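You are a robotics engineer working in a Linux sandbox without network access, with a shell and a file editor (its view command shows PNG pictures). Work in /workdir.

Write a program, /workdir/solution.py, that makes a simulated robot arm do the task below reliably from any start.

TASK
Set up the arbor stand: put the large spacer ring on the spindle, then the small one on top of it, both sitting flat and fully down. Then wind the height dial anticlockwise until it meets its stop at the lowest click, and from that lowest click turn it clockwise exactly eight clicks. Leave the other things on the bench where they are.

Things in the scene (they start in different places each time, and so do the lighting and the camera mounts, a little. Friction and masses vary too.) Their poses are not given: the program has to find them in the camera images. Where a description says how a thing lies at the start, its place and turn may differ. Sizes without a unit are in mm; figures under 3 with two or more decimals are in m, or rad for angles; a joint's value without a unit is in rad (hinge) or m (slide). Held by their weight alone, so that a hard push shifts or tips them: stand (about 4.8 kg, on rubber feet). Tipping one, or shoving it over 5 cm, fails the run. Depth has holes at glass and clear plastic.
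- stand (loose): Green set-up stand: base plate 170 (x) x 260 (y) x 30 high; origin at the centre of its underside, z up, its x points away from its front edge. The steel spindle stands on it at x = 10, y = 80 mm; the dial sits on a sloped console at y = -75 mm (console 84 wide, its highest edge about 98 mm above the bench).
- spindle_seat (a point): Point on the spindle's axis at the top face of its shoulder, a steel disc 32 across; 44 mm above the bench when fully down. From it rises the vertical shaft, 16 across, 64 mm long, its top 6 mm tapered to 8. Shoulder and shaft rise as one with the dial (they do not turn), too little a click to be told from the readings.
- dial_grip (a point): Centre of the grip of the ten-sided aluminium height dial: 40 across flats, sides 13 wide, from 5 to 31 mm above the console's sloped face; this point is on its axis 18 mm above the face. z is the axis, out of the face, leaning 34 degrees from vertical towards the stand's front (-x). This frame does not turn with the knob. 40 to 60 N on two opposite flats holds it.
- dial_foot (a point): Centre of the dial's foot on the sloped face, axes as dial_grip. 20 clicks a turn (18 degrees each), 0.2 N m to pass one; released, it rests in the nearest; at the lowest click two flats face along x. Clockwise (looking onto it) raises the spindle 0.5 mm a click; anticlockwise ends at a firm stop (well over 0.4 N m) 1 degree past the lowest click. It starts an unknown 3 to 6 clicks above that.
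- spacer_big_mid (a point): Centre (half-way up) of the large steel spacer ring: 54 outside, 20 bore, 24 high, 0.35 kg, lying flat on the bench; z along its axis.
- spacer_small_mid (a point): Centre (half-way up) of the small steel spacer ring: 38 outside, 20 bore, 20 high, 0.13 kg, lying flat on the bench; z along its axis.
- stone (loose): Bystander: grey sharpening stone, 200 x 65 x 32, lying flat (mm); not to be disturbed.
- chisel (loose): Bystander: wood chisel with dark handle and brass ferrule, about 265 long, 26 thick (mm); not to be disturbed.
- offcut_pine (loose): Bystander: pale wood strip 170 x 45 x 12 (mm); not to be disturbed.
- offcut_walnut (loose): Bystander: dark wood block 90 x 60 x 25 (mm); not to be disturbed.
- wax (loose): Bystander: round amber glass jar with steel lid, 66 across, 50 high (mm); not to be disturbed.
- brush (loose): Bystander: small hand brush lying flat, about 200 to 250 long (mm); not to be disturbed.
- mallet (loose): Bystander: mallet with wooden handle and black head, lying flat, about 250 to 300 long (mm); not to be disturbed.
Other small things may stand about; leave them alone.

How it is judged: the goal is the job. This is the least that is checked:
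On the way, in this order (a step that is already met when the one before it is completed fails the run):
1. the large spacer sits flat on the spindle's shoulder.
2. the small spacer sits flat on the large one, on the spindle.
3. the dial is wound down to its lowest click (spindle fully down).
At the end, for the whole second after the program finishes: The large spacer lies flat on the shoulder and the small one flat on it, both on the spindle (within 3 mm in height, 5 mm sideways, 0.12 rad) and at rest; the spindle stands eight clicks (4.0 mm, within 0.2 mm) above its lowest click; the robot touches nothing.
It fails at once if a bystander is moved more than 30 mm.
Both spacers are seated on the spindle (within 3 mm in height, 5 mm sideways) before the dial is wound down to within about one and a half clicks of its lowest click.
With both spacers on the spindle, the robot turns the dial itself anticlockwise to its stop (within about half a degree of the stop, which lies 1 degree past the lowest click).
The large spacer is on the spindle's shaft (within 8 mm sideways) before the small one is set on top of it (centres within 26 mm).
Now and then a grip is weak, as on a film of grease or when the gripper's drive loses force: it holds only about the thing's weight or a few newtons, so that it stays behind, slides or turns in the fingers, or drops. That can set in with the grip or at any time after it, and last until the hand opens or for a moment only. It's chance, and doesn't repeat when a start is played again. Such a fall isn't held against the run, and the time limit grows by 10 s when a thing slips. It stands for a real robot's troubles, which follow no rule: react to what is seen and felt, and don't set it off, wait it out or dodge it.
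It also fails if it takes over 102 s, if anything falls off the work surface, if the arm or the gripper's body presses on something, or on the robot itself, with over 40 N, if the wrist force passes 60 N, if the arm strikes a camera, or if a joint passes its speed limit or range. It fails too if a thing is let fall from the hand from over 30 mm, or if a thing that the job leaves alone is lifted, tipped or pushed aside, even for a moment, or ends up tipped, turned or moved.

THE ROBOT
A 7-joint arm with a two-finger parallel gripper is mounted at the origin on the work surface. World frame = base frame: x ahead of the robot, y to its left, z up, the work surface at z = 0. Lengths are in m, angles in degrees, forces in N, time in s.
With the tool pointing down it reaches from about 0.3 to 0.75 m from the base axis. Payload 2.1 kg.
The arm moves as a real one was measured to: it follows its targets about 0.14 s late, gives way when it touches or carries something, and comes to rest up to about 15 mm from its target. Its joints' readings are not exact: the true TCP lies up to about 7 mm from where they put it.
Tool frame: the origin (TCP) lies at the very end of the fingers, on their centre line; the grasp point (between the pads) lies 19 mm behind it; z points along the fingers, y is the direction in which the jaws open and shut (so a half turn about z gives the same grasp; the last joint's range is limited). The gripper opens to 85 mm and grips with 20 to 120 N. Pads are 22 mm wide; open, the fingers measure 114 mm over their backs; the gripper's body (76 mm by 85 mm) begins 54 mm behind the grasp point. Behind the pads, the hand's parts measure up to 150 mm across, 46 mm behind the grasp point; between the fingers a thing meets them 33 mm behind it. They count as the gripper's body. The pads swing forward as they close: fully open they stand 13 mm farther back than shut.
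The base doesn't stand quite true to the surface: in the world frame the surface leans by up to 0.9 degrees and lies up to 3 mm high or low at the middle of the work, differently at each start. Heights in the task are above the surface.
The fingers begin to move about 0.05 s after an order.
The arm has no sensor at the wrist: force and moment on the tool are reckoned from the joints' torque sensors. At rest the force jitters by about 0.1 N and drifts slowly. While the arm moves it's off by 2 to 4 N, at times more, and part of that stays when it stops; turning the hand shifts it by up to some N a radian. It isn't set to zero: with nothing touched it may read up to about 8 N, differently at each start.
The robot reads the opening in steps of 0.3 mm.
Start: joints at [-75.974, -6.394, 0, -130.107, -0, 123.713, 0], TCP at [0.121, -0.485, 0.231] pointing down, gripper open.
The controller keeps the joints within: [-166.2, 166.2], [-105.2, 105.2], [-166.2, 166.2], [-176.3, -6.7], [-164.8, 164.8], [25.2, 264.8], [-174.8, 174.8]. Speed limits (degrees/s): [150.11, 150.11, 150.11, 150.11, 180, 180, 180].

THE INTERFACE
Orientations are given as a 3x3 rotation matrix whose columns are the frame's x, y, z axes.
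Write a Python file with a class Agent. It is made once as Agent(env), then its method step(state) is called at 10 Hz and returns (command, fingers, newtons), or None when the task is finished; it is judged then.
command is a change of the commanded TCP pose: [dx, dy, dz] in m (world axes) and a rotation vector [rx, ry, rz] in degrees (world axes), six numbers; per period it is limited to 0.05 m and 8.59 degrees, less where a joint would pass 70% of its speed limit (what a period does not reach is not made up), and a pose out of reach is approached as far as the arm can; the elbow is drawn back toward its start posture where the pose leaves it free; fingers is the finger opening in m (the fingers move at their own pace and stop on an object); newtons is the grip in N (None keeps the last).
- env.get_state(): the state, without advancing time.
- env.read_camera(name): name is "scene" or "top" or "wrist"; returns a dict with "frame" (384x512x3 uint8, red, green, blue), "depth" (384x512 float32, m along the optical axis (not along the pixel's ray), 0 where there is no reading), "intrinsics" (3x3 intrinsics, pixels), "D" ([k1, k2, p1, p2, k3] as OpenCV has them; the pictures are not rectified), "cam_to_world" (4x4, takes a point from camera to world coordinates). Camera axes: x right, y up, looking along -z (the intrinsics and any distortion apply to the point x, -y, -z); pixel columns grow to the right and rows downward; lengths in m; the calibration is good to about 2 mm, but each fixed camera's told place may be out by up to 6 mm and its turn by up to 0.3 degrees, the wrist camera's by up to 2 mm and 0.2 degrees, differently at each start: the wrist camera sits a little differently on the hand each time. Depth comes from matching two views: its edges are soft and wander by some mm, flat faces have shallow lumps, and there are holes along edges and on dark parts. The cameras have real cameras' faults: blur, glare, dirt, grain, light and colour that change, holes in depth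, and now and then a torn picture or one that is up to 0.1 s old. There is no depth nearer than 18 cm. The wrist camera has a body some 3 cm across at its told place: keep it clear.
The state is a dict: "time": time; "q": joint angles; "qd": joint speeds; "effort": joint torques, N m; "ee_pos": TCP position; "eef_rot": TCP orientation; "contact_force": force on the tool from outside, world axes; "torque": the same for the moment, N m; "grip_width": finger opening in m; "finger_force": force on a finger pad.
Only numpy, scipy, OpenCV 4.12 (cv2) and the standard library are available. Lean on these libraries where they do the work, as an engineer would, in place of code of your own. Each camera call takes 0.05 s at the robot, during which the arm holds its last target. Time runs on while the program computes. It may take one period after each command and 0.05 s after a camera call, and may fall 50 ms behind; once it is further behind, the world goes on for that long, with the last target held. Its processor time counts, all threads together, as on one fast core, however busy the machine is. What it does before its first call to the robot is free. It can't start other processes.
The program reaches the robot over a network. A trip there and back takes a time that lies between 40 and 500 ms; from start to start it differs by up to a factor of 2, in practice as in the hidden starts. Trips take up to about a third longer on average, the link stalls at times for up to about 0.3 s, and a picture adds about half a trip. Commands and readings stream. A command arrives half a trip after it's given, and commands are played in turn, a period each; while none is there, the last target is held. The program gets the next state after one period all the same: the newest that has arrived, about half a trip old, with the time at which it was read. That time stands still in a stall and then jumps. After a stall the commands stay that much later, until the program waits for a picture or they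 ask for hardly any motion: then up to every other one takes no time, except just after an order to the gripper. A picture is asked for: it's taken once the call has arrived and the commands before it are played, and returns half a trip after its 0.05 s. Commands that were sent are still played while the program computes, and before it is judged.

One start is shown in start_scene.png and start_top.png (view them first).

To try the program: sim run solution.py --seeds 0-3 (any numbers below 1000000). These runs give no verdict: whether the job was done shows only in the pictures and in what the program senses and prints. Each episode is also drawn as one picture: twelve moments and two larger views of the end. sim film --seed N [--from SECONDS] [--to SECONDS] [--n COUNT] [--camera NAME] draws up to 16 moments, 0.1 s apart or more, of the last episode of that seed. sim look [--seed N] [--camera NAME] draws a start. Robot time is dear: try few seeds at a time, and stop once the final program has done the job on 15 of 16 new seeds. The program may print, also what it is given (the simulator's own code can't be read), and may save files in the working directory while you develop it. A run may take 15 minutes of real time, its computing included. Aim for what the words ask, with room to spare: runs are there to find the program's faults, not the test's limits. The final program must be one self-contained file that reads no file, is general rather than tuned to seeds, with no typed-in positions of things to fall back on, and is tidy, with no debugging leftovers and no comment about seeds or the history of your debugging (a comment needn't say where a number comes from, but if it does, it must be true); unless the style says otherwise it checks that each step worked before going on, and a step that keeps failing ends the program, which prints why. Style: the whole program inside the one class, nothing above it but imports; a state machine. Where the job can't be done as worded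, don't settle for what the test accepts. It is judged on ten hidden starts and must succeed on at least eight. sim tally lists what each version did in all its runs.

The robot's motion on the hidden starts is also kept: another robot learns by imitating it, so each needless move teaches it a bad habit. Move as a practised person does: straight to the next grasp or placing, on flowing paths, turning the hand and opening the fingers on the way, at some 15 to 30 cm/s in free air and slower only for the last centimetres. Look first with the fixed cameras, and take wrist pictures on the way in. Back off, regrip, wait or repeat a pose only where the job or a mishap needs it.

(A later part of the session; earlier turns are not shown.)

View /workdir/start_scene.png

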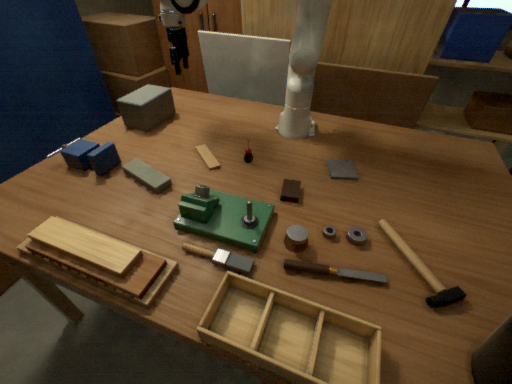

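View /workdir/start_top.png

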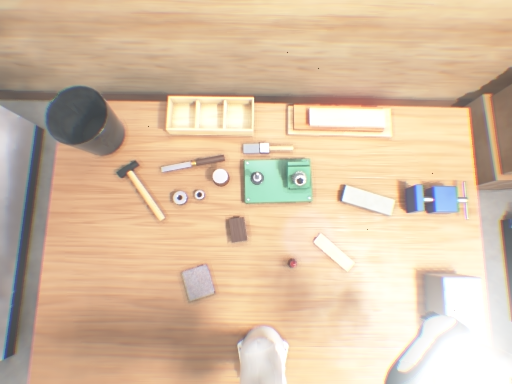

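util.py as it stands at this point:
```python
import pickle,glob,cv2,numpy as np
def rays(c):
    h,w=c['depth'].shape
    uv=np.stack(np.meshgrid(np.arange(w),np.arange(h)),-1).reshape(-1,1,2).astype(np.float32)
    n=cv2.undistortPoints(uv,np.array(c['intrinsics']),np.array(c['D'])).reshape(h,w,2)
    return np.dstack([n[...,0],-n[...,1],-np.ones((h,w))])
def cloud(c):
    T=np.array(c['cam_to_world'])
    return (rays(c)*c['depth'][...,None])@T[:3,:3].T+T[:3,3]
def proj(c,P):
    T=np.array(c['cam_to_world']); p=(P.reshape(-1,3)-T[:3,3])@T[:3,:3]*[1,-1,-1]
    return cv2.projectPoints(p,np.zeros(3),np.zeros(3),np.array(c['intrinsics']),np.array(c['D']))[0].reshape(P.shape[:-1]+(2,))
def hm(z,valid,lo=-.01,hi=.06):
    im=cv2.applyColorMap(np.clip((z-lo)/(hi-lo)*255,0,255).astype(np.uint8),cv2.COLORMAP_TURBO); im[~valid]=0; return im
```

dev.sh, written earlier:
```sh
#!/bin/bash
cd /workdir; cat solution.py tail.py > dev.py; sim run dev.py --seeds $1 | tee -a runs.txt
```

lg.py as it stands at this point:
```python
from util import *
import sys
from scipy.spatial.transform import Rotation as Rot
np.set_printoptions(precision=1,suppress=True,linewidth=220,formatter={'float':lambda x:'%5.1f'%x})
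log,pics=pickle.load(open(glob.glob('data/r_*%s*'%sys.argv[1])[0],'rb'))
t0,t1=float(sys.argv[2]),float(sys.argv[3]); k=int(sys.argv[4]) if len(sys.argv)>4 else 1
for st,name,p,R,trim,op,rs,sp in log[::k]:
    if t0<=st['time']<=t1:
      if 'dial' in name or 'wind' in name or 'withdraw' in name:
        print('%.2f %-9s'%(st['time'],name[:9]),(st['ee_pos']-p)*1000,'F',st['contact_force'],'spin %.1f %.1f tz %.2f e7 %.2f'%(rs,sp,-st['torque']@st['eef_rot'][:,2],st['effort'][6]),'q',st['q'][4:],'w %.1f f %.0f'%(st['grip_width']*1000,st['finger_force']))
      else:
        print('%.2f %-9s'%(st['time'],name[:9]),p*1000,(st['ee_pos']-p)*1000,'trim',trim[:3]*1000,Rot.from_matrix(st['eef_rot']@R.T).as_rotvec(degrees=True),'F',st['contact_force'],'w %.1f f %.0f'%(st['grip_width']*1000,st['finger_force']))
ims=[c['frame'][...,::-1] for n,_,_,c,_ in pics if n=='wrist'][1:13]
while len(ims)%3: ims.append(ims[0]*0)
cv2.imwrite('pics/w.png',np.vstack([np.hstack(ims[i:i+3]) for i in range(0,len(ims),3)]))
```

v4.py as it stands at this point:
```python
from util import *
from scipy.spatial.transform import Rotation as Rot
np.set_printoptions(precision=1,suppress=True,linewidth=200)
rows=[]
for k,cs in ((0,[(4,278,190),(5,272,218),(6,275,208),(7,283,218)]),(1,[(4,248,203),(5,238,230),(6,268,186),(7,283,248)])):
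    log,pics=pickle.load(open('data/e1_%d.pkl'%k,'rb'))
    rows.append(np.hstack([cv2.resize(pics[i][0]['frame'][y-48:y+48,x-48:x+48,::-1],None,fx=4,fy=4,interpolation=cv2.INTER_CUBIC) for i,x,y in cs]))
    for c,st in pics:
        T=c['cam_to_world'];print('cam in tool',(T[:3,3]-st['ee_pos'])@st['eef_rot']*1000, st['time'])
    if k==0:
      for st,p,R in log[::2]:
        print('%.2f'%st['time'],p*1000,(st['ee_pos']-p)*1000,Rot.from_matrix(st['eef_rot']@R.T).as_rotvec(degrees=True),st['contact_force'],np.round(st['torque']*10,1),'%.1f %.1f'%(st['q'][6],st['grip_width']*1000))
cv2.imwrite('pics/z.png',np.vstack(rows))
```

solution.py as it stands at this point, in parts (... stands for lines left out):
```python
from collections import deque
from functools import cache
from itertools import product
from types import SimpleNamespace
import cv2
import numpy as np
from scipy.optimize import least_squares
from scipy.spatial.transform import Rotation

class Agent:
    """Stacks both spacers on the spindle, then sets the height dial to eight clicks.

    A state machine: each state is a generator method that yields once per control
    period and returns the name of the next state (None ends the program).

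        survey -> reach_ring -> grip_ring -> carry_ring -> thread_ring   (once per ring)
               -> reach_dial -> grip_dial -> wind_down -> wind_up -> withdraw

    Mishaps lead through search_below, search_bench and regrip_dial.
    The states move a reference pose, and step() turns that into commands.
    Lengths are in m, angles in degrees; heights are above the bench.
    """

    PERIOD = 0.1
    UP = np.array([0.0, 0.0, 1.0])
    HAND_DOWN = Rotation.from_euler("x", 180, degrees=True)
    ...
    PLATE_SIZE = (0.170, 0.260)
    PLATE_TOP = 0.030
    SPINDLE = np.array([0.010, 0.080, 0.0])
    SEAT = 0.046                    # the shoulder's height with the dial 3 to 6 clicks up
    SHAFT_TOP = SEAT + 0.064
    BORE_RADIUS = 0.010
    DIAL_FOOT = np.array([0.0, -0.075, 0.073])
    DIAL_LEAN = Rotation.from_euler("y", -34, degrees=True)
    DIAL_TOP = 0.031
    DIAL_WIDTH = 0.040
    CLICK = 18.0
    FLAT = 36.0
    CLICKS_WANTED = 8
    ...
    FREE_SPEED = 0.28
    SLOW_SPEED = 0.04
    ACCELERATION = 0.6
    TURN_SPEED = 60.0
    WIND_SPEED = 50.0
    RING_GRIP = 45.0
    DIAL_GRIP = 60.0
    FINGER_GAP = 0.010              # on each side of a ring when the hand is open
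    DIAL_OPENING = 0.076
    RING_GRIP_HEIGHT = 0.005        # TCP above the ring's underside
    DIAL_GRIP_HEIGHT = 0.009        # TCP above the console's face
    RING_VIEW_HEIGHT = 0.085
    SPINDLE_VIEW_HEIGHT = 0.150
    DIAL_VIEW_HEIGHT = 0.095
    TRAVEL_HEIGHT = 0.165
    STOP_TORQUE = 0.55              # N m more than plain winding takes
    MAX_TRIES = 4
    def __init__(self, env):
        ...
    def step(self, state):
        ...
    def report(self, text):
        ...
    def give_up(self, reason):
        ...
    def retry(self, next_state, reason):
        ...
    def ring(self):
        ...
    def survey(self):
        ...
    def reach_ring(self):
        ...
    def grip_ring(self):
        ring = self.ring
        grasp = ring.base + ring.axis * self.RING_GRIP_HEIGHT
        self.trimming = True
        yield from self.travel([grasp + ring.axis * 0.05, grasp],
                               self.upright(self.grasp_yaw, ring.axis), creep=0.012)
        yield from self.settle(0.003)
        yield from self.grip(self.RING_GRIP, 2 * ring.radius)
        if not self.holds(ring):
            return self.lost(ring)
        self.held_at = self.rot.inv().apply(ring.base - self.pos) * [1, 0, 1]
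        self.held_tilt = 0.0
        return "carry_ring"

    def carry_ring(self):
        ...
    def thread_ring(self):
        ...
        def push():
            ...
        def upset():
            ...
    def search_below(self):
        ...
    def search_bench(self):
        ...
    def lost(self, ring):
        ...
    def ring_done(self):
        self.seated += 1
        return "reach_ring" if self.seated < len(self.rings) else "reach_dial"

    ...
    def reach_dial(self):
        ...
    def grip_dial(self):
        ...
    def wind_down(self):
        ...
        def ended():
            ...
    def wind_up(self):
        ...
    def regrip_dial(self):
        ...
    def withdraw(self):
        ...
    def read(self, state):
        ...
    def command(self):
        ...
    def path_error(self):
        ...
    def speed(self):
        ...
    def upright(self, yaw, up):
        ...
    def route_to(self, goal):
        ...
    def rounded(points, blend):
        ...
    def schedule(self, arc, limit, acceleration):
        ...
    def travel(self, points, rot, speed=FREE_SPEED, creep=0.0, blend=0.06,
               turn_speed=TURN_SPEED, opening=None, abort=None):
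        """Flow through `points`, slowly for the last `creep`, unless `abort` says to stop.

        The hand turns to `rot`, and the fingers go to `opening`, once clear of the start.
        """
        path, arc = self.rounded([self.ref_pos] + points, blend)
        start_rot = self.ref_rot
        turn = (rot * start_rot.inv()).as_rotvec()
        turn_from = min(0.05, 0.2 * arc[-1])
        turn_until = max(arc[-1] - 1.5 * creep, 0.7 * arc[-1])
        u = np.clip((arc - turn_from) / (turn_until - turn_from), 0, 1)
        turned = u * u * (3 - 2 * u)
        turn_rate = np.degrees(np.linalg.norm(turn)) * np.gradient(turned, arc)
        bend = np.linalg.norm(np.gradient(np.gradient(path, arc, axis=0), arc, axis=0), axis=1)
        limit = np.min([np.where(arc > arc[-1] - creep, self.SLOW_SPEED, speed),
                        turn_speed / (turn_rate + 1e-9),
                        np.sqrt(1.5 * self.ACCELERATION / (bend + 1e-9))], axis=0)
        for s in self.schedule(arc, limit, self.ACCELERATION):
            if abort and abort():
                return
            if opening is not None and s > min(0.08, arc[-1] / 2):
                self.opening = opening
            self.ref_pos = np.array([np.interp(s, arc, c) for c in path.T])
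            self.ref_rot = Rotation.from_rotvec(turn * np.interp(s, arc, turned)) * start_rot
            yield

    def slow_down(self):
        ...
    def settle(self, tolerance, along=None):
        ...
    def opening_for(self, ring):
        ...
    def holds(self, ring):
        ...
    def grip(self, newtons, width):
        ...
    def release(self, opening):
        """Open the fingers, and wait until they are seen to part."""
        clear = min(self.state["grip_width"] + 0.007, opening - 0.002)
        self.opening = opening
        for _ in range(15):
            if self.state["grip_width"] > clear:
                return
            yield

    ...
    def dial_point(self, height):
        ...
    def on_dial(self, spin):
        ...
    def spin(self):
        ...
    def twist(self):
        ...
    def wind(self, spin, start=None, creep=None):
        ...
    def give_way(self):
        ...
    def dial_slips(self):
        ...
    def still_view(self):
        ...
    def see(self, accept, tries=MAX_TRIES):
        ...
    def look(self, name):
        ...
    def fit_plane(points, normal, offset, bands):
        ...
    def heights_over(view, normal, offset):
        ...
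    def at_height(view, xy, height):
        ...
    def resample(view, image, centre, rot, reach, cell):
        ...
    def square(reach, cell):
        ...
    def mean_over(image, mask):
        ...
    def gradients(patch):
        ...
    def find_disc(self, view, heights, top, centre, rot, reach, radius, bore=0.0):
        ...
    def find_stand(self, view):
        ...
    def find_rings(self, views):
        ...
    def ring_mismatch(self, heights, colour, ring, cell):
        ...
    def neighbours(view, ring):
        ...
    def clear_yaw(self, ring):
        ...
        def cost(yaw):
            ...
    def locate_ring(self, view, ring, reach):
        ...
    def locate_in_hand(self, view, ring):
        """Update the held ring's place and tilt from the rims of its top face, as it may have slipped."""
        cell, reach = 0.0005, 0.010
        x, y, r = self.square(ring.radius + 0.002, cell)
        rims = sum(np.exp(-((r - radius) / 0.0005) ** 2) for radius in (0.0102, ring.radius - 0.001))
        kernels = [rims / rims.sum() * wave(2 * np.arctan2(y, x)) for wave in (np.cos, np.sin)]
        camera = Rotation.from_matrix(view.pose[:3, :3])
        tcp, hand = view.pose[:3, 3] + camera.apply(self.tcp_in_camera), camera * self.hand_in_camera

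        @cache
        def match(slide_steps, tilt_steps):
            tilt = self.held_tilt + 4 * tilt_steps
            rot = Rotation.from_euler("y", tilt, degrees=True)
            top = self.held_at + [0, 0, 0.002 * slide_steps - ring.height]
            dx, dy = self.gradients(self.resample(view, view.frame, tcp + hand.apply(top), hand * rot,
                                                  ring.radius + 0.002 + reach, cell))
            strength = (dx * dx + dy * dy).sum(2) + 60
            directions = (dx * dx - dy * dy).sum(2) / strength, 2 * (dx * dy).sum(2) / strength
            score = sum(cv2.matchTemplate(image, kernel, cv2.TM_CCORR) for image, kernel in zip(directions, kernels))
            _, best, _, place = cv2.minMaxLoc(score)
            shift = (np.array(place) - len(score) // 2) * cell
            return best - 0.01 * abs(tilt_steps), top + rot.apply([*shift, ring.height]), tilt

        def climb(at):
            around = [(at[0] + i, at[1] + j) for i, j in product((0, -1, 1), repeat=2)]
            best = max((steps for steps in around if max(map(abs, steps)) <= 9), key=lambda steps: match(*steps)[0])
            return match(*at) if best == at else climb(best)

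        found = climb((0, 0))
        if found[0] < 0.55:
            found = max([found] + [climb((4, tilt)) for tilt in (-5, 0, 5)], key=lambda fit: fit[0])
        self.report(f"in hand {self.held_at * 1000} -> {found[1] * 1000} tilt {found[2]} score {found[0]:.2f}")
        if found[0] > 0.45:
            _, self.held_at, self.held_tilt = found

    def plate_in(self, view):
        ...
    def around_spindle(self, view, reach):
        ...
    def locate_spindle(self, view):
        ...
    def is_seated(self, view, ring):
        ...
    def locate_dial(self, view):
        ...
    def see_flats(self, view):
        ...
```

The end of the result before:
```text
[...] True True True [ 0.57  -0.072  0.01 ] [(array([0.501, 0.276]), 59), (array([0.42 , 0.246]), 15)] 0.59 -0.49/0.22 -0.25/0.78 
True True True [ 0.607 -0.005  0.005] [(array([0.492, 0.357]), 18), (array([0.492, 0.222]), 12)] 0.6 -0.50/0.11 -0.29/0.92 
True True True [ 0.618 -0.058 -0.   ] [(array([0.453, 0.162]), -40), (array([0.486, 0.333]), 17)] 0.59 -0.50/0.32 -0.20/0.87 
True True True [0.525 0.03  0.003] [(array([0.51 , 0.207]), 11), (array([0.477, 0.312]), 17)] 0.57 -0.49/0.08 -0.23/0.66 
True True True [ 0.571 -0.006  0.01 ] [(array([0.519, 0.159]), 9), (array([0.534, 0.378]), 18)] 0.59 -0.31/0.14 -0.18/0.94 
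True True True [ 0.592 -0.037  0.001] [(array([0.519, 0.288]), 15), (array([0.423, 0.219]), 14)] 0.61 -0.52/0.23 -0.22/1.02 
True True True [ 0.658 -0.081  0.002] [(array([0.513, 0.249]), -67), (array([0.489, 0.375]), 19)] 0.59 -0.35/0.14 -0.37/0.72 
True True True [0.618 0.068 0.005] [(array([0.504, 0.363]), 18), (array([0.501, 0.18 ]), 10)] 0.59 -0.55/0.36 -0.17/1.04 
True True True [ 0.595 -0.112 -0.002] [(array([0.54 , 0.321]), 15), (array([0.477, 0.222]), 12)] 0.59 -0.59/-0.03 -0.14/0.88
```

```bash
cd /workdir; ./dev.sh 1-4
```

```text
seed 1: ran (37.53 s, 0.77 s of it while the program computed)
  peaks (forces smoothed over 0.04 s; joint_speed as a share of its limit): {'wrist_N': 12.49, 'joint_speed': 0.63}
  printed:
      5.6 s  ring score 0.96 moved [ 7.6 -3.5 19.9]
      9.9 s  spindle n 288 res 0.47 moved [ 7.4 -5.5 -1.9]
      9.9 s  in hand [-1.7  0.   7.9] -> [ 2.5  0.  11.6] tilt 4.0 score 0.65
     13.0 s  large ring set down, -2.4 mm from the height expected
     15.2 s  ring score 0.93 moved [ 4.8 -5.4 16.2]
     20.0 s  spindle n 423 res 0.30 moved [ 0.3 -0.6 -0.1]
     20.0 s  seated? n 2891 0.96
     20.0 s  in hand [-1.3  0.   5.6] -> [ 5.   0.  10.9] tilt 8.0 score 0.61
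     22.6 s  small ring set down, -3.1 mm from the height expected
     25.1 s  dial score 0.98 moved [-2.3 -1.  -0. ] [-0.5  0.1  0.2]
     25.1 s  seated? n 624 0.82
     25.1 s  flats 0.74 0.48
     27.6 s  dial width 38.6 spin -72.0
     30.9 s  stop felt after 5 clicks (0.85 N m) 2.6
     34.5 s  turned 7.9 clicks clockwise
     35.9 s  dial score 0.98 moved [0.1 1.6 0.2] [-0.   0.3  0.2]
     35.9 s  flats 0.35 0.55
     35.9 s  done
    data/r_26481_10056.pkl
seed 2: ran (37.79 s, 0.57 s of it while the program computed)
  peaks (forces smoothed over 0.04 s; joint_speed as a share of its limit): {'wrist_N': 14.1, 'joint_speed': 0.6}
  printed:
      4.7 s  ring score 0.98 moved [-1.3  1.  23.9]
      8.9 s  spindle n 481 res 0.28 moved [-2.3  5.   1.4]
      8.9 s  in hand [-1.4  0.   7.7] -> [ 2.3 -1.5  9.5] tilt 4.0 score 0.66
     11.3 s  large ring set down, -0.6 mm from the height expected
     14.3 s  ring score 0.98 moved [-2.   6.  20.6]
     19.9 s  spindle n 449 res 0.40 moved [-0.3  0.1 -0.1]
     19.9 s  seated? n 2541 0.93
     19.9 s  in hand [-0.7  0.   2.8] -> [-0.2 -1.   2.8] tilt 0.0 score 0.61
     22.2 s  small ring set down, +0.9 mm from the height expected
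     25.2 s  dial score 0.98 moved [-2.9 -1.7 -0.1] [ 0.3 -0.7 -0.4]
     25.2 s  seated? n 914 0.85
     25.2 s  flats 0.75 0.46
     27.9 s  dial width 38.6 spin -72.0
     31.3 s  stop felt after 5 clicks (0.59 N m) 2.1
     34.8 s  turned 7.9 clicks clockwise
     36.2 s  dial score 0.99 moved [-0.9 -1.2 -0.6] [-0.   0.3 -0.3]
     36.2 s  flats 0.41 0.68
     36.2 s  done
    data/r_26480_10054.pkl
seed 3: ran (39.45 s, 0.78 s of it while the program computed)
  peaks (forces smoothed over 0.04 s; joint_speed as a share of its limit): {'wrist_N': 13.36, 'joint_speed': 0.5}
  printed:
      5.2 s  ring score 0.96 moved [ 1.  11.7 17.4]
     10.7 s  spindle n 210 res 0.77 moved [ 3.6  6.3 -7.4]
     10.7 s  in hand [-1.3  0.   5.3] -> [ 2.2 -1.5  9.3] tilt 0.0 score 0.74
     13.9 s  large ring set down, -3.5 mm from the height expected
     16.7 s  ring score 0.93 moved [-0.5  8.5 12.8]
     22.1 s  spindle n 420 res 0.34 moved [ 0.4  0.2 -0.1]
     22.1 s  seated? n 2844 0.94
     22.1 s  in hand [-2.1 -0.   3.7] -> [ 2.4 -1.5  9.7] tilt 0.0 score 0.71
     24.5 s  small ring set down, -4.5 mm from the height expected
     27.1 s  dial score 0.98 moved [-3.5 -0.1 -1. ] [-0.2 -1.3  0.4]
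     27.1 s  seated? n 597 0.86
     27.1 s  flats 0.69 0.44
     29.7 s  dial width 38.6 spin -72.0
     32.8 s  stop felt after 5 clicks (0.84 N m) 4.0
     36.4 s  turned 7.9 clicks clockwise
     37.8 s  dial score 0.98 moved [ 1.7 -0.1  1.1] [0.  0.3 0.1]
     37.8 s  flats 0.36 0.64
     37.8 s  done
    data/r_26482_10057.pkl
seed 4: ran (40.65 s, 0.69 s of it while the program computed)
  peaks (forces smoothed over 0.04 s; joint_speed as a share of its limit): {'wrist_N': 10.38, 'joint_speed': 0.69}
  printed:
      5.5 s  ring score 0.96 moved [-2.   7.  24.7]
     11.1 s  spindle n 181 res 1.16 moved [6.1 4.  0.8]
     11.1 s  in hand [-1.4  0.   4.5] -> [ 2.7 -1.   8.3] tilt 4.0 score 0.66
     14.3 s  large ring set down, -2.6 mm from the height expected
     16.8 s  ring score 0.96 moved [ 2.   6.5 20.3]
     21.7 s  spindle n 430 res 0.35 moved [ 0.4 -0.  -0.1]
     21.7 s  seated? n 2790 0.96
     21.7 s  in hand [-2.7 -0.   5.2] -> [ 0.7 -1.   9.1] tilt 4.0 score 0.62
     24.4 s  small ring set down, -2.5 mm from the height expected
     26.9 s  dial score 0.97 moved [0.4 0.4 0.7] [-0.6 -0.2  0.8]
     26.9 s  seated? n 576 0.92
     26.9 s  flats 0.66 0.45
     30.1 s  dial width 38.6 spin -36.0
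     33.6 s  stop felt after 5 clicks (0.73 N m) 2.8
     37.2 s  turned 7.9 clicks clockwise
     38.9 s  dial score 0.98 moved [ 0.3  0.7 -0.3] [ 0.   0.4 -0.3]
     38.9 s  flats 0.43 0.60
     38.9 s  done
    data/r_26485_10055.pkl
seed 1 drawn, picture: /workdir/pics/film_23_1.png
seed 2 drawn, picture: /workdir/pics/film_23_2.png
seed 3 drawn, picture: /workdir/pics/film_23_3.png
seed 4 drawn, picture: /workdir/pics/film_23_4.png
4 run
```

```bash
cd /workdir; cat > v6.py <<'E'
from util import *
from solution import Agent
import sys
from scipy.spatial.transform import Rotation as Rot
class E:
    def read_camera(s,n): return s.c
def load(key):
    log,pics=pickle.load(open(glob.glob('data/r_*%s*'%key)[0],'rb')); e=E(); a=Agent(e); a.read(log[0][0]); a.report=lambda t:None
    m=pics[0][3]['cam_to_world']; a.tcp_in_camera=m[:3,:3].T@(a.pos-m[:3,3]); a.hand_in_camera=Rot.from_matrix(m[:3,:3]).inv()*a.rot
    for n,state,st,c,v in pics:
        if n=='wrist' and state not in ('survey',''):
            e.c=c; vars(a).update(v); yield a,state,a.look('wrist')
if __name__=='__main__':
  rows=[]
  for key in sys.argv[1:]:
    r=[]
    for a,state,v in load(key):
        if state=='carry_ring':
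            cam=Rot.from_matrix(v.pose[:3,:3]);tcp=v.pose[:3,3]+cam.apply(a.tcp_in_camera);hand=cam*a.hand_in_camera
            im=a.resample(v,v.frame,tcp+hand.apply(a.held_at-[0,0,a.ring.height]),hand,.0341,.0002).astype('u1')[...,::-1].copy()
            for R in (.01,a.ring.radius): cv2.circle(im,(170,170),int(R/.0002),(0,0,255))
            r.append(im)
        if state in('reach_dial','withdraw') and a.locate_dial(v):
            r.append(a.resample(v,v.frame,a.dial_point(.031),a.dial_rot,.0341,.0002).astype('u1')[...,::-1])
    rows.append(np.hstack((r+[r[0]*0]*4)[:4]))
  cv2.imwrite('pics/z.png',np.vstack(rows))
E
sed -i "s/'in_hand'/'held_at','held_tilt'/" tail.py
python3 - <<'E'
import pickle,glob,numpy as np
H={'10056':([-1.7,0,7.9],[-1.3,0,5.6]),'10054':([-1.4,0,7.7],[-.7,0,2.8]),'10057':([-1.3,0,5.3],[-2.1,0,3.7]),'10055':([-1.4,0,4.5],[-2.7,0,5.2]),'5124':([-.3,0,4.5],[-1.3,0,2.9])}
for k,h in H.items():
    f=glob.glob('/workdir/data/r_*_%s.pkl'%k)[0]; log,pics=pickle.load(open(f,'rb'))
    for p in pics: p[4]['held_at']=np.array(h[min(p[4]['seated'],1)])/1000; p[4]['held_tilt']=0.
    pickle.dump((log,pics),open(f,'wb'))
E
python3 v6.py 10056 10054 10057 10055; python3 lg.py 10056 5.3 13.5
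```

View /workdir/pics/z.png

```text
5.30 reach_rin [504.0 363.0  93.1] [-12.5 -10.0   8.8] trim [  0.0   0.0   0.0] [  0.5   0.6   0.5] F [  0.2   3.1  -0.0] w 73.9 f 0
5.40 reach_rin [504.0 363.0  93.1] [ -9.1  -5.5  -0.4] trim [  0.0   0.0   0.0] [  0.5   1.0   0.5] F [  1.3   2.5   0.4] w 73.9 f 0
5.50 reach_rin [504.0 363.0  93.1] [ -6.3  -4.3  -4.8] trim [  0.0   0.0   0.0] [  0.3   1.0   0.4] F [  0.3   2.7  -1.0] w 73.9 f 0
5.60 grip_ring [504.6 362.7  90.4] [ -4.6  -4.3  -2.5] trim [  0.7   0.8   0.9] [  0.1   0.7   0.4] F [ -1.3   3.7  -0.9] w 73.9 f 0
5.95 grip_ring [506.2 362.0  82.4] [ -2.9  -3.3   5.5] trim [  0.8   1.6   1.9] [ -0.5   0.1   0.5] F [ -1.0   3.2  -0.9] w 73.9 f 0
6.05 grip_ring [508.3 361.0  69.0] [ -5.0  -2.3  18.8] trim [  1.2   2.8   2.6] [ -0.5   0.1   0.5] F [ -1.0   3.0  -0.6] w 73.9 f 0
6.15 grip_ring [510.2 360.2  50.5] [ -6.2  -1.8  37.0] trim [  1.4   3.5   2.6] [ -0.6  -0.0   0.3] F [ -1.3   3.5  -1.0] w 73.9 f 0
6.25 grip_ring [511.2 359.8  34.6] [ -5.6  -1.9  51.6] trim [  1.4   4.3   2.5] [ -0.7  -0.2   0.1] F [ -1.2   3.9   0.1] w 73.9 f 0
6.35 grip_ring [511.5 359.6  24.2] [ -3.9  -1.8  57.1] trim [  1.2   5.1   2.5] [ -0.6  -0.5  -0.0] F [ -0.6   2.7   0.6] w 73.9 f 0
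6.45 grip_ring [511.6 359.6  19.0] [ -2.1  -1.7  50.8] trim [  1.0   5.6   2.4] [ -0.4  -0.6  -0.2] F [  1.3   3.5   1.5] w 73.9 f 0
6.55 grip_ring [511.6 359.6  15.2] [ -1.5  -2.0  37.6] trim [  1.0   6.1   2.4] [ -0.2  -0.5  -0.3] F [  1.9   4.6   0.2] w 73.9 f 0
6.65 grip_ring [511.6 359.6  11.4] [ -2.3  -2.6  23.8] trim [  1.3   6.6   2.4] [ -0.1  -0.2  -0.4] F [  1.4   4.2  -0.1] w 73.9 f 0
6.74 grip_ring [511.6 359.6   9.0] [ -3.3  -2.7  13.9] trim [  1.9   7.1   2.4] [ -0.1   0.0  -0.6] F [  1.4   2.6  -0.6] w 73.9 f 0
6.85 grip_ring [511.6 359.6   9.0] [ -3.6  -1.8   5.9] trim [  2.5   7.4   2.4] [ -0.1   0.2  -0.7] F [  1.1   4.0  -1.0] w 73.9 f 0
6.95 grip_ring [511.6 359.6   9.0] [ -3.0  -0.7   3.2] trim [  3.0   7.5   2.4] [ -0.0   0.3  -0.7] F [  1.7   3.3   0.3] w 73.9 f 0
7.05 grip_ring [511.6 359.6   9.0] [ -2.2   0.3   2.4] trim [  3.4   7.5   2.4] [ -0.0   0.2  -0.6] F [  2.2   2.1  -0.6] w 73.9 f 0
7.15 grip_ring [511.6 359.6   9.0] [ -1.4   0.9   2.3] trim [  3.4   7.5   2.4] [ -0.0   0.2  -0.5] F [  0.6   1.9  -0.4] w 73.9 f 0
7.25 grip_ring [511.6 359.6   9.0] [ -0.7   1.3   2.5] trim [  3.4   7.5   2.4] [ -0.0   0.1  -0.4] F [ -0.3   2.0  -0.8] w 73.9 f 0
7.35 grip_ring [511.6 359.6   9.0] [ -0.1   1.4   2.7] trim [  3.4   7.5   2.4] [  0.0   0.1  -0.3] F [ -0.2   1.9  -0.7] w 71.6 f 0
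7.45 grip_ring [511.6 359.6   9.0] [  0.3   1.4   2.6] trim [  3.4   7.5   2.4] [  0.0   0.1  -0.3] F [ -0.7   2.1  -0.7] w 57.5 f 0
7.55 grip_ring [511.6 359.6   9.0] [  1.1   2.2   3.5] trim [  3.4   7.5   2.4] [  0.1   0.0  -0.2] F [ -0.1   2.6  -3.7] w 51.4 f 50
7.65 carry_rin [511.6 359.6  11.9] [  1.0   2.2  -0.1] trim [  3.4   7.5   2.4] [  0.1   0.0  -0.2] F [ -0.6   1.5   3.2] w 51.4 f 51
7.75 carry_rin [511.6 359.6  20.9] [  1.2   2.4  -9.1] trim [  3.4   7.5   2.4] [  0.1   0.1  -0.2] F [ -0.8   1.2   2.9] w 51.4 f 51
7.85 carry_rin [511.6 359.6  35.8] [  1.4   2.5 -24.0] trim [  3.4   7.5   2.4] [  0.1   0.1  -0.2] F [ -0.4   1.9   2.4] w 51.4 f 51
7.95 carry_rin [511.6 359.6  56.8] [  1.7   2.7 -44.8] trim [  3.4   7.5   2.4] [  0.1   0.1  -0.2] F [  0.3   1.4   0.0] w 51.4 f 51
8.05 carry_rin [512.1 358.5  83.3] [  1.5   4.2 -71.2] trim [  3.4   7.5   2.4] [  0.2   0.1  -0.2] F [  0.4   1.9  -4.2] w 51.4 f 50
8.15 carry_rin [514.8 351.5 109.1] [ -0.5  12.2 -94.8] trim [  3.4   7.5   2.4] [  0.3   0.1  -0.2] F [  0.8   3.4  -6.1] w 51.4 f 50
8.25 carry_rin [519.8 338.5 128.0] [ -4.3  26.0 -104.2] trim [  3.4   7.5   2.4] [  0.3   0.2  -0.3] F [ -0.5   3.6  -8.1] w 51.4 f 50
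8.35 carry_rin [527.3 319.2 140.6] [ -9.6  45.9 -97.5] trim [  3.4   7.5   2.4] [  0.2   0.3  -0.3] F [ -0.9   3.0  -8.0] w 51.4 f 50
8.45 carry_rin [537.0 294.0 146.7] [-16.3  69.4 -76.6] trim [  3.4   7.5   2.4] [  0.1   0.1  -0.2] F [  1.0   4.6  -6.9] w 51.4 f 50
8.55 carry_rin [547.1 268.0 147.9] [-22.3  88.9 -49.3] trim [  3.4   7.5   2.4] [  0.0  -0.2  -0.1] F [  0.1   4.7  -4.3] w 51.4 f 50
8.64 carry_rin [557.2 242.0 148.8] [-27.0 103.7 -28.0] trim [  3.4   7.5   2.4] [ -0.1  -0.5  -0.1] F [ -0.6   4.4  -5.4] w 51.4 f 50
8.75 carry_rin [567.2 215.9 149.7] [-27.0 109.1 -11.9] trim [  3.4   7.5   2.4] [ -0.2  -0.7   0.0] F [ -0.5   6.6  -3.4] w 51.4 f 50
8.85 carry_rin [577.3 189.9 150.6] [-25.7 109.1  -6.9] trim [  3.4   7.5   2.4] [ -0.2  -0.8   0.0] F [  0.5   6.2  -3.1] w 51.4 f 50
8.95 carry_rin [587.4 163.8 151.5] [-24.5 105.4  -8.8] trim [  3.4   7.5   2.4] [ -0.4  -0.6  -0.1] F [  0.1   5.2  -4.8] w 51.4 f 50
9.05 carry_rin [597.5 137.8 152.4] [-24.4 101.6 -12.5] trim [  3.4   7.5   2.4] [ -0.5  -0.3  -0.2] F [  1.8   4.9  -4.1] w 51.4 f 50
9.15 carry_rin [607.1 113.0 153.3] [-24.5  98.4 -14.6] trim [  3.4   7.5   2.4] [ -0.6  -0.2  -0.2] F [  1.6   3.5  -4.6] w 51.4 f 50
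9.25 carry_rin [614.6  93.5 153.9] [-23.3  91.3 -15.3] trim [  3.4   7.5   2.4] [ -0.6  -0.2  -0.2] F [  0.4   4.8  -4.9] w 51.4 f 50
9.35 carry_rin [620.0  79.6 154.4] [-21.4  78.9 -15.9] trim [  3.4   7.5   2.4] [ -0.6  -0.1  -0.2] F [  0.8   5.0  -5.0] w 51.4 f 50
9.45 carry_rin [623.2  71.2 154.7] [-18.3  61.4 -15.1] trim [  3.4   7.5   2.4] [ -0.6   0.0  -0.2] F [  1.5   4.1  -5.2] w 51.4 f 50
9.55 carry_rin [624.3  68.5 154.8] [-13.4  40.5 -12.5] trim [  3.4   7.5   2.4] [ -0.6   0.0  -0.2] F [  1.7   4.0  -5.1] w 51.4 f 50
9.65 carry_rin [624.3  68.5 154.8] [ -8.5  21.5  -9.2] trim [  3.4   7.5   2.4] [ -0.6   0.0  -0.3] F [  1.9   3.4  -4.2] w 51.4 f 50
9.75 carry_rin [624.3  68.5 154.8] [ -5.0   9.0  -6.5] trim [  3.4   7.5   2.4] [ -0.5  -0.0  -0.3] F [  0.0   3.7  -3.9] w 51.4 f 50
9.85 carry_rin [624.3  68.5 154.8] [ -2.8   3.1  -5.4] trim [  3.4   7.5   2.4] [ -0.5  -0.1  -0.3] F [  0.3   3.2  -5.2] w 51.4 f 50
9.95 thread_ri [624.3  67.3 152.9] [ -2.0   3.4  -3.7] trim [  3.6   7.6   3.4] [ -0.5  -0.0  -0.3] F [ -0.3   3.8  -5.8] w 51.4 f 50
10.39 thread_ri [624.2  64.6 146.9] [ -1.9   8.0   0.8] trim [  3.7   7.7   5.5] [ -0.4  -0.2  -0.2] F [  1.5   2.4  -4.5] w 51.4 f 50
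10.49 thread_ri [624.2  62.6 138.6] [ -1.8   9.9   9.2] trim [  3.9   7.3   7.5] [  0.5  -1.8  -0.2] F [  1.6   2.7  -4.2] w 51.4 f 50
10.59 thread_ri [624.2  62.1 132.0] [ -1.9  10.5  15.5] trim [  4.5   5.4   8.4] [  1.0  -2.9  -0.1] F [  1.8   2.6  -4.2] w 51.4 f 50
10.69 thread_ri [624.2  62.0 129.8] [ -2.4  10.1  16.4] trim [  4.9   4.2   8.9] [  1.0  -2.8  -0.1] F [  1.4   3.1  -4.1] w 51.4 f 50
10.79 thread_ri [624.2  62.0 129.8] [ -4.6   8.9  12.9] trim [  5.8   2.9   9.0] [  0.9  -1.8  -0.1] F [  2.0   3.3  -2.7] w 51.4 f 50
10.89 thread_ri [624.2  62.0 129.8] [ -5.3   7.6   7.9] trim [  6.7   1.6   9.1] [  0.8  -0.8  -0.1] F [  2.0   3.7  -3.6] w 51.4 f 50
10.99 thread_ri [624.2  62.0 129.8] [ -3.5   6.3   2.7] trim [  7.3   0.5   9.2] [  0.7  -0.3  -0.1] F [  1.7   4.2  -4.0] w 51.4 f 50
11.08 thread_ri [624.2  62.0 129.8] [ -1.5   5.0  -0.8] trim [  7.6  -0.4   9.4] [  0.6  -0.1  -0.1] F [  0.9   4.2  -4.3] w 51.4 f 50
11.19 thread_ri [624.2  62.0 129.8] [  0.4   3.5  -2.4] trim [  7.6  -1.0   9.8] [  0.6  -0.0  -0.1] F [  0.8   3.6  -4.2] w 51.4 f 50
11.29 thread_ri [624.2  62.0 124.5] [  1.5   2.3   3.2] trim [  7.6  -1.0   9.8] [  0.6  -0.1  -0.1] F [  0.4   2.4  -5.5] w 51.4 f 50
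11.39 thread_ri [624.2  62.0 119.5] [  2.2   1.6   9.3] trim [  7.6  -1.0   9.8] [  0.6  -0.1  -0.2] F [  1.4   3.7  -5.0] w 51.4 f 50
11.49 thread_ri [624.2  62.0 114.5] [  2.6   1.3  15.0] trim [  7.6  -1.0   9.8] [  0.7  -0.1  -0.2] F [  1.5   3.1  -5.1] w 51.4 f 50
11.59 thread_ri [624.2  62.0 109.5] [  2.4   1.1  19.3] trim [  7.6  -1.0   9.8] [  0.6  -0.0  -0.2] F [  1.6   3.5  -4.4] w 51.4 f 50
11.69 thread_ri [624.2  62.0 103.8] [  1.5   1.0  22.1] trim [  7.6  -1.0   9.8] [  0.6   0.2  -0.2] F [  1.3   2.8  -4.5] w 51.4 f 50
11.79 thread_ri [624.2  62.0  97.0] [  0.7   0.9  24.4] trim [  7.6  -1.0   9.8] [  0.6   0.5  -0.2] F [  0.7   2.9  -3.8] w 51.4 f 50
11.88 thread_ri [624.2  62.0  90.0] [  0.8   0.7  26.5] trim [  7.6  -1.0   9.8] [  0.5   0.6  -0.2] F [  2.0   3.1  -4.1] w 51.4 f 50
11.99 thread_ri [624.2  62.0  83.0] [  1.4   0.6  27.2] trim [  7.6  -1.0   9.8] [  0.5   0.6  -0.2] F [  1.2   3.1  -4.2] w 51.4 f 50
12.09 thread_ri [624.2  62.0  76.0] [  2.1   0.5  28.0] trim [  7.6  -1.0   9.8] [  0.5   0.6  -0.2] F [  1.1   2.9  -2.7] w 51.4 f 50
12.19 thread_ri [624.2  62.0  69.6] [  2.8   0.4  27.8] trim [  7.6  -1.0   9.8] [  0.4   0.6  -0.2] F [  1.3   3.9  -3.8] w 51.4 f 50
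12.29 thread_ri [624.2  61.9  64.3] [  3.2   0.3  26.1] trim [  7.6  -1.0   9.8] [  0.4   0.6  -0.2] F [  0.0   3.2  -2.1] w 51.4 f 50
12.39 thread_ri [624.2  61.9  60.3] [  3.1   0.4  23.0] trim [  7.6  -1.0   9.8] [  0.4   0.8  -0.2] F [  0.4   2.7  -3.7] w 51.4 f 50
12.49 thread_ri [624.2  61.9  57.5] [  3.0   0.5  19.0] trim [  7.6  -1.0   9.8] [  0.4   0.9  -0.2] F [  0.3   3.7  -3.2] w 51.4 f 50
12.59 thread_ri [624.2  61.9  55.7] [  2.9   0.5  14.5] trim [  7.6  -1.0   9.8] [  0.4   0.9  -0.2] F [  0.2   4.2  -3.2] w 51.4 f 50
12.69 thread_ri [624.2  61.9  54.2] [  2.9   0.5  10.9] trim [  7.6  -1.0   9.8] [  0.4   1.0  -0.2] F [ -0.1   3.6  -3.6] w 51.4 f 50
12.79 thread_ri [624.2  61.9  52.7] [  2.9   0.5   8.6] trim [  7.6  -1.0   9.8] [  0.4   1.0  -0.2] F [ -0.7   3.1  -4.1] w 51.4 f 50
12.88 thread_ri [624.2  61.9  51.2] [  2.8   0.5   7.8] trim [  7.6  -1.0   9.8] [  0.4   1.0  -0.2] F [  0.4   3.4  -3.9] w 51.4 f 50
12.99 thread_ri [624.2  61.9  51.2] [  2.9   0.5   7.1] trim [  7.6  -1.0   9.8] [  0.4   1.0  -0.2] F [ -0.4   2.9   0.1] w 51.4 f 51
13.09 thread_ri [624.2  61.9  51.2] [  2.9   0.5   7.1] trim [  7.6  -1.0   9.8] [  0.4   1.0  -0.2] F [ -0.5   2.9  -0.0] w 51.4 f 51
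13.19 thread_ri [624.2  61.9  51.2] [  2.9   0.5   7.0] trim [  7.6  -1.0   9.8] [  0.4   1.0  -0.2] F [  0.6   2.8  -1.0] w 53.8 f 0
13.29 reach_rin [624.2  61.9  54.1] [  5.1   0.7   4.6] trim [  7.6  -1.0   9.8] [  0.5   0.6  -0.2] F [  1.6   3.7  -0.8] w 67.9 f 0
13.39 reach_rin [624.2  61.9  62.6] [  6.1   0.7  -3.7] trim [  7.6  -1.0   9.8] [  0.5   0.4  -0.2] F [  1.1   3.2  -0.7] w 73.9 f 0
13.49 reach_rin [624.2  61.9  76.9] [  6.3   0.7 -18.0] trim [  7.6  -1.0   9.8] [  0.5   0.3  -0.2] F [  1.2   3.5  -0.5] w 73.9 f 0
```

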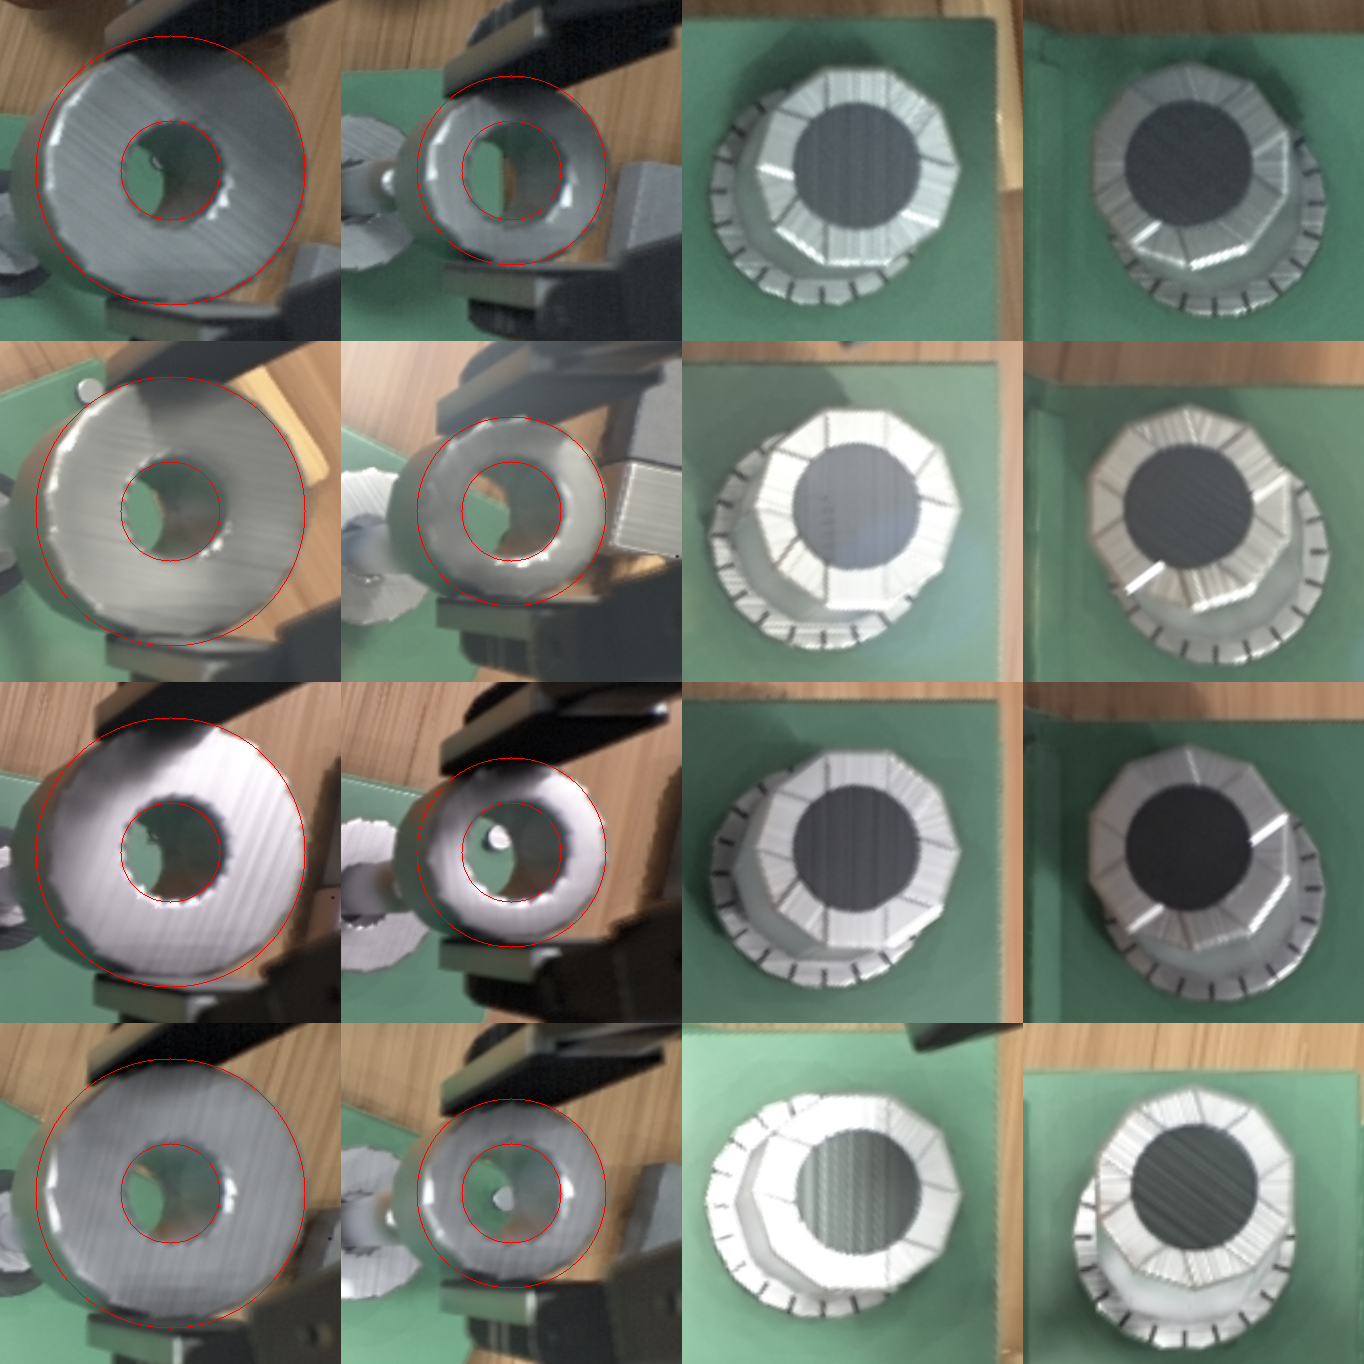

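```bash
cd /workdir; python3 - <<'E'
s=open('solution.py').read()
s=s.replace('''for radius in (0.0102, ring.radius - 0.001))''','''for radius in (0.0104, ring.radius - 0.0013))''')
s=s.replace('''            return best - 0.01 * abs(tilt_steps), top + rot.apply([*shift, ring.height]), tilt
''','''            # Size tells distance poorly, so favour a plain slide along the fingers over other changes.
            unlikely = 0.02 * abs(tilt_steps) + 0.004 * abs(slide_steps) + 0.03 * np.log1p((shift[0] / 0.0015) ** 2)
            return best - unlikely, top + rot.apply([*shift, ring.height]), tilt
''')
s=s.replace('''        if found[0] < 0.55:''','''        if found[0] < 0.5:''').replace('if found[0] > 0.45:','if found[0] > 0.38:')
s=s.replace('''                self.opening = opening
            self.ref_pos = np.array([np.interp''','''                self.opening = opening
            if not self.trimming and s > 0.03:
                self.trim *= 0.8
            self.ref_pos = np.array([np.interp''')
open('solution.py','w').write(s)
E
cat > o2.py <<'E'
from v6 import *
np.set_printoptions(precision=1,suppress=True)
for key in sys.argv[1:]:
    for a,state,v in load(key):
        if state=='carry_ring':
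            a.report=print; a.locate_in_hand(v,a.ring)
            a.held_at=a.held_at-[0,0,.009]; a.held_tilt=0; print('   ',end=''); a.locate_in_hand(v,a.ring)
            a.held_tilt=16; print('   ',end=''); a.locate_in_hand(v,a.ring)
E
python3 o2.py 5124 10056 10054 10057 10055
```

```text
in hand [-0.3  0.   4.5] -> [-1.3 -1.   2.5] tilt 0.0 score 0.67
   in hand [-1.3 -1.  -6.5] -> [-1.8 -0.5  1.5] tilt 0 score 0.66
   in hand [-1.8 -0.5  1.5] -> [ 1.9 -1.5  5.3] tilt 4 score 0.59
in hand [-1.3  0.   2.9] -> [-1.8 -1.   0.9] tilt 0.0 score 0.63
   in hand [-1.8 -1.  -8.1] -> [-1.3 -1.   1.9] tilt 0 score 0.62
   in hand [-1.3 -1.   1.9] -> [-0.4 -1.   1.9] tilt 4 score 0.59
in hand [-1.7  0.   7.9] -> [-1.2  0.5  7.9] tilt 0.0 score 0.61
   in hand [-1.2  0.5 -1.1] -> [1.  0.5 8.8] tilt 4 score 0.60
   in hand [1.  0.5 8.8] -> [ 4.3  0.  12.6] tilt 8 score 0.60
in hand [-1.3  0.   5.6] -> [-0.8  0.5  5.6] tilt 0.0 score 0.59
   in hand [-0.8  0.5 -3.4] -> [1.1 0.5 6.5] tilt 4 score 0.58
   in hand [1.1 0.5 6.5] -> [ 5.7  0.  10. ] tilt 12 score 0.58
in hand [-1.4  0.   7.7] -> [-1.4 -0.5  5.7] tilt 0.0 score 0.65
   in hand [-1.4 -0.5 -3.3] -> [-1.9 -0.5  4.7] tilt 0 score 0.63
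   in hand [-1.9 -0.5  4.7] -> [-1.9 -0.5  4.7] tilt 0 score 0.57
in hand [-0.7  0.   2.8] -> [-0.2 -1.   2.8] tilt 0.0 score 0.58
   in hand [-0.2 -1.  -6.2] -> [-1.2 -1.   1.8] tilt 0 score 0.56
   in hand [-1.2 -1.   1.8] -> [ 0.2 -1.   1.8] tilt 4 score 0.51
in hand [-1.3  0.   5.3] -> [ 1.2 -1.5  7.3] tilt 0.0 score 0.71
   in hand [ 1.2 -1.5 -1.7] -> [ 1.7 -1.5  8.3] tilt 0 score 0.73
   in hand [ 1.7 -1.5  8.3] -> [ 3.4 -1.5  8.2] tilt 4 score 0.69
in hand [-2.1  0.   3.7] -> [-0.6 -0.5  3.7] tilt 0.0 score 0.65
   in hand [-0.6 -0.5 -5.3] -> [ 0.9 -1.   6.7] tilt 0 score 0.66
   in hand [ 0.9 -1.   6.7] -> [ 3.3 -1.5  8.6] tilt 4 score 0.63
in hand [-1.4  0.   4.5] -> [-0.9 -0.5  4.5] tilt 0.0 score 0.66
   in hand [-0.9 -0.5 -4.5] -> [-0.4 -0.5  5.5] tilt 0 score 0.64
   in hand [-0.4 -0.5  5.5] -> [ 2.3 -1.   7.4] tilt 4 score 0.61
in hand [-2.7  0.   5.2] -> [-2.7 -0.5  5.2] tilt 0.0 score 0.61
   in hand [-2.7 -0.5 -3.8] -> [-2.2 -0.5  6.2] tilt 0 score 0.59
   in hand [-2.2 -0.5  6.2] -> [ 4.8 -0.5  7. ] tilt 16 score 0.54
```

```bash
cd /workdir; ./dev.sh 5-12 | grep -v drawn
```

```text
seed 5: ran (12.42 s, 0.17 s of it while the program computed)
  peaks (forces smoothed over 0.04 s; joint_speed as a share of its limit): {'wrist_N': 10.82, 'joint_speed': 0.27}
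  printed:
      4.7 s  ring score 0.98 moved [-2.5  6.  25.3]
      9.9 s  spindle n 155 res 5.98 moved [-1.8  3.4  3.6]
     10.3 s  spindle n 200 res 5.84 moved [-1.7  0.6  3.6]
     10.6 s  spindle n 166 res 6.85 moved [-0.5  5.4  3.6]
     10.9 s  spindle n 234 res 5.68 moved [-2.3  0.7  3.6]
     10.9 s  GIVING UP: the spindle is not seen ready for the large ring
    data/r_26604_14058.pkl
seed 6: ran (10.32 s, 0.24 s of it while the program computed)
  peaks (forces smoothed over 0.04 s; joint_speed as a share of its limit): {'wrist_N': 9.83, 'joint_speed': 0.22}
  printed:
      4.4 s  ring score 0.98 moved [ 3.   4.5 20.7]
      8.0 s  spindle n 93 res 5.75 moved [-6.  -2.5 -4.2]
      8.3 s  spindle n 125 res 6.29 moved [-8.   5.1 -4.2]
      8.6 s  spindle n 113 res 7.81 moved [-6.4 -1.3 -4.2]
      8.8 s  spindle n 116 res 6.26 moved [-6.8  5.7 -4.2]
      8.8 s  GIVING UP: the spindle is not seen ready for the large ring
    data/r_26598_14055.pkl
seed 7: ran (12.53 s, 0.25 s of it while the program computed)
  peaks (forces smoothed over 0.04 s; joint_speed as a share of its limit): {'wrist_N': 9.08, 'joint_speed': 0.24}
  printed:
      5.2 s  ring score 0.95 moved [ 0.5  8.4 26.4]
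      9.8 s  spindle n 89 res 7.45 moved [-11.8  10.1   3.2]
     10.2 s  spindle n 141 res 10.59 moved [-5.8  9.6  3.2]
     10.5 s  spindle n 147 res 7.26 moved [-10.1   0.3   3.2]
     10.9 s  spindle n 128 res 7.55 moved [-7.2  0.5  3.1]
     10.9 s  GIVING UP: the spindle is not seen ready for the large ring
    data/r_26606_14057.pkl
seed 8: ran (34.83 s, 0.32 s of it while the program computed)
  peaks (forces smoothed over 0.04 s; joint_speed as a share of its limit): {'wrist_N': 14.99, 'joint_speed': 0.67}
  printed:
      4.8 s  ring score 0.97 moved [-0.3  5.  24.8]
      9.6 s  spindle n 412 res 0.35 moved [1.4 5.4 0.7]
      9.6 s  in hand [-1.2  0.   4.6] -> [-0.7  1.   8.6] tilt 0.0 score 0.77
     11.8 s  large ring set down, +0.7 mm from the height expected
     14.3 s  ring score 0.95 moved [-6.5  7.5 21. ]
     18.5 s  spindle n 454 res 0.35 moved [-0.2  0.2 -0. ]
     18.5 s  seated? n 2746 0.96
     18.5 s  in hand [-1.1 -0.   7.6] -> [-0.1  1.   7.6] tilt 0.0 score 0.70
     20.7 s  small ring set down, +0.0 mm from the height expected
     23.2 s  dial score 0.98 moved [-1.1 -0.5  0. ] [-0.3 -0.2  0.5]
     23.2 s  seated? n 503 0.98
     23.2 s  flats 0.49 0.70
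     25.8 s  dial width 38.6 spin -90.0
     27.9 s  stop felt after 4 clicks (0.73 N m) 3.0
     31.6 s  turned 7.9 clicks clockwise
     33.2 s  dial score 0.98 moved [ 1.4 -0.3  0.7] [-0.1  0.2  0.2]
     33.2 s  flats 0.40 0.58
     33.2 s  done
    data/r_26697_14056.pkl
seed 9: ran (36.78 s, 0.42 s of it while the program computed)
  peaks (forces smoothed over 0.04 s; joint_speed as a share of its limit): {'wrist_N': 12.39, 'joint_speed': 0.41}
  printed:
      4.8 s  ring score 0.98 moved [-8.   2.3 23.9]
      9.2 s  spindle n 364 res 0.59 moved [-5.6  1.9 -0.2]
      9.2 s  in hand [-1.1 -0.   7.5] -> [-1.1 -1.5  5.5] tilt 0.0 score 0.66
     11.9 s  large ring set down, +2.8 mm from the height expected
     15.2 s  ring score 0.97 moved [-7.5  3.5 20.3]
     20.0 s  spindle n 391 res 0.26 moved [-0.4  1.  -0.2]
     20.0 s  seated? n 2680 0.92
     20.0 s  in hand [-0.7 -0.   7.2] -> [-0.7 -1.5  5.2] tilt 0.0 score 0.49
     22.1 s  small ring set down, +3.0 mm from the height expected
     24.7 s  dial score 0.98 moved [ 3.2 -0.4  1.6] [-0.6  0.1  1.5]
     24.7 s  seated? n 992 0.81
     24.7 s  flats 0.76 0.49
     27.1 s  dial width 38.6 spin -72.0
     30.2 s  stop felt after 5 clicks (0.96 N m) 2.2
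     33.8 s  turned 7.9 clicks clockwise
     35.2 s  dial score 0.99 moved [ 2.  -1.2  1.2] [-0.1  0.  -0.1]
     35.2 s  flats 0.40 0.63
     35.2 s  done
    data/r_26741_15533.pkl
seed 10: ran (13.52 s, 0.46 s of it while the program computed)
  peaks (forces smoothed over 0.04 s; joint_speed as a share of its limit): {'wrist_N': 7.71, 'joint_speed': 0.26}
  printed:
      5.7 s  ring score 0.97 moved [-1.1  3.1 25.5]
     10.8 s  spindle n 158 res 6.79 moved [-4.9 -5.   3.7]
     11.2 s  spindle n 156 res 8.93 moved [ 0.5 -0.8  3.7]
     11.5 s  spindle n 146 res 6.77 moved [ 0.5 -1.8  3.7]
     11.9 s  spindle n 159 res 5.04 moved [ 0.5 -1.4  3.7]
     11.9 s  GIVING UP: the spindle is not seen ready for the large ring
    data/r_26667_15653.pkl
seed 11: ran (12.77 s, 0.58 s of it while the program computed)
  peaks (forces smoothed over 0.04 s; joint_speed as a share of its limit): {'wrist_N': 9.52, 'joint_speed': 0.25}
  printed:
      5.0 s  ring score 0.98 moved [10.3  4.  22.7]
     10.4 s  spindle n 101 res 5.87 moved [-1.1  4.  -2.1]
     10.7 s  spindle n 128 res 7.27 moved [-2.4 -5.2 -2. ]
     11.0 s  spindle n 87 res 9.91 moved [ 3.   0.3 -1.9]
     11.2 s  spindle n 118 res 7.66 moved [-1.2  8.1 -2.1]
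     11.2 s  GIVING UP: the spindle is not seen ready for the large ring
    data/r_26673_15758.pkl
seed 12: ran (41.2 s, 0.43 s of it while the program computed)
  peaks (forces smoothed over 0.04 s; joint_speed as a share of its limit): {'wrist_N': 15.56, 'joint_speed': 0.45}
  printed:
      5.2 s  ring score 0.96 moved [ 0.5  6.2 26.1]
     10.3 s  spindle n 352 res 0.42 moved [-0.4  0.3  2.6]
     10.3 s  in hand [-1.5  0.   5.3] -> [-0.5  0.   5.3] tilt 0.0 score 0.64
     12.8 s  large ring set down, +0.0 mm from the height expected
     15.3 s  ring score 0.94 moved [-1.3  5.7 21.9]
     20.1 s  spindle n 328 res 0.42 moved [ 1.   0.2 -0.1]
     20.1 s  seated? n 2409 0.95
     20.1 s  in hand [-1.7  0.   6.3] -> [-1.7  0.   6.3] tilt 0.0 score 0.40
     22.6 s  small ring set down, +1.7 mm from the height expected
     24.9 s  dial score 0.98 moved [-3.4  2.5  0.1] [-0.5 -1.3  0.3]
     24.9 s  seated? n 652 0.81
     24.9 s  flats 0.42 0.64
     28.1 s  dial width 38.6 spin -18.0
     29.3 s  the stop was not felt where it can be -> regrip_dial
     29.8 s  flats 0.59 0.39
     32.9 s  dial width 38.3 spin 35.999
     34.1 s  stop felt after 1 clicks (1.15 N m) 2.3
     37.8 s  turned 7.9 clicks clockwise
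     39.4 s  dial score 0.98 moved [1.6 0.7 1.1] [-0.2  0.2 -0.1]
     39.4 s  flats 0.40 0.64
     39.4 s  done
    data/r_26836_16994.pkl
8 run
```

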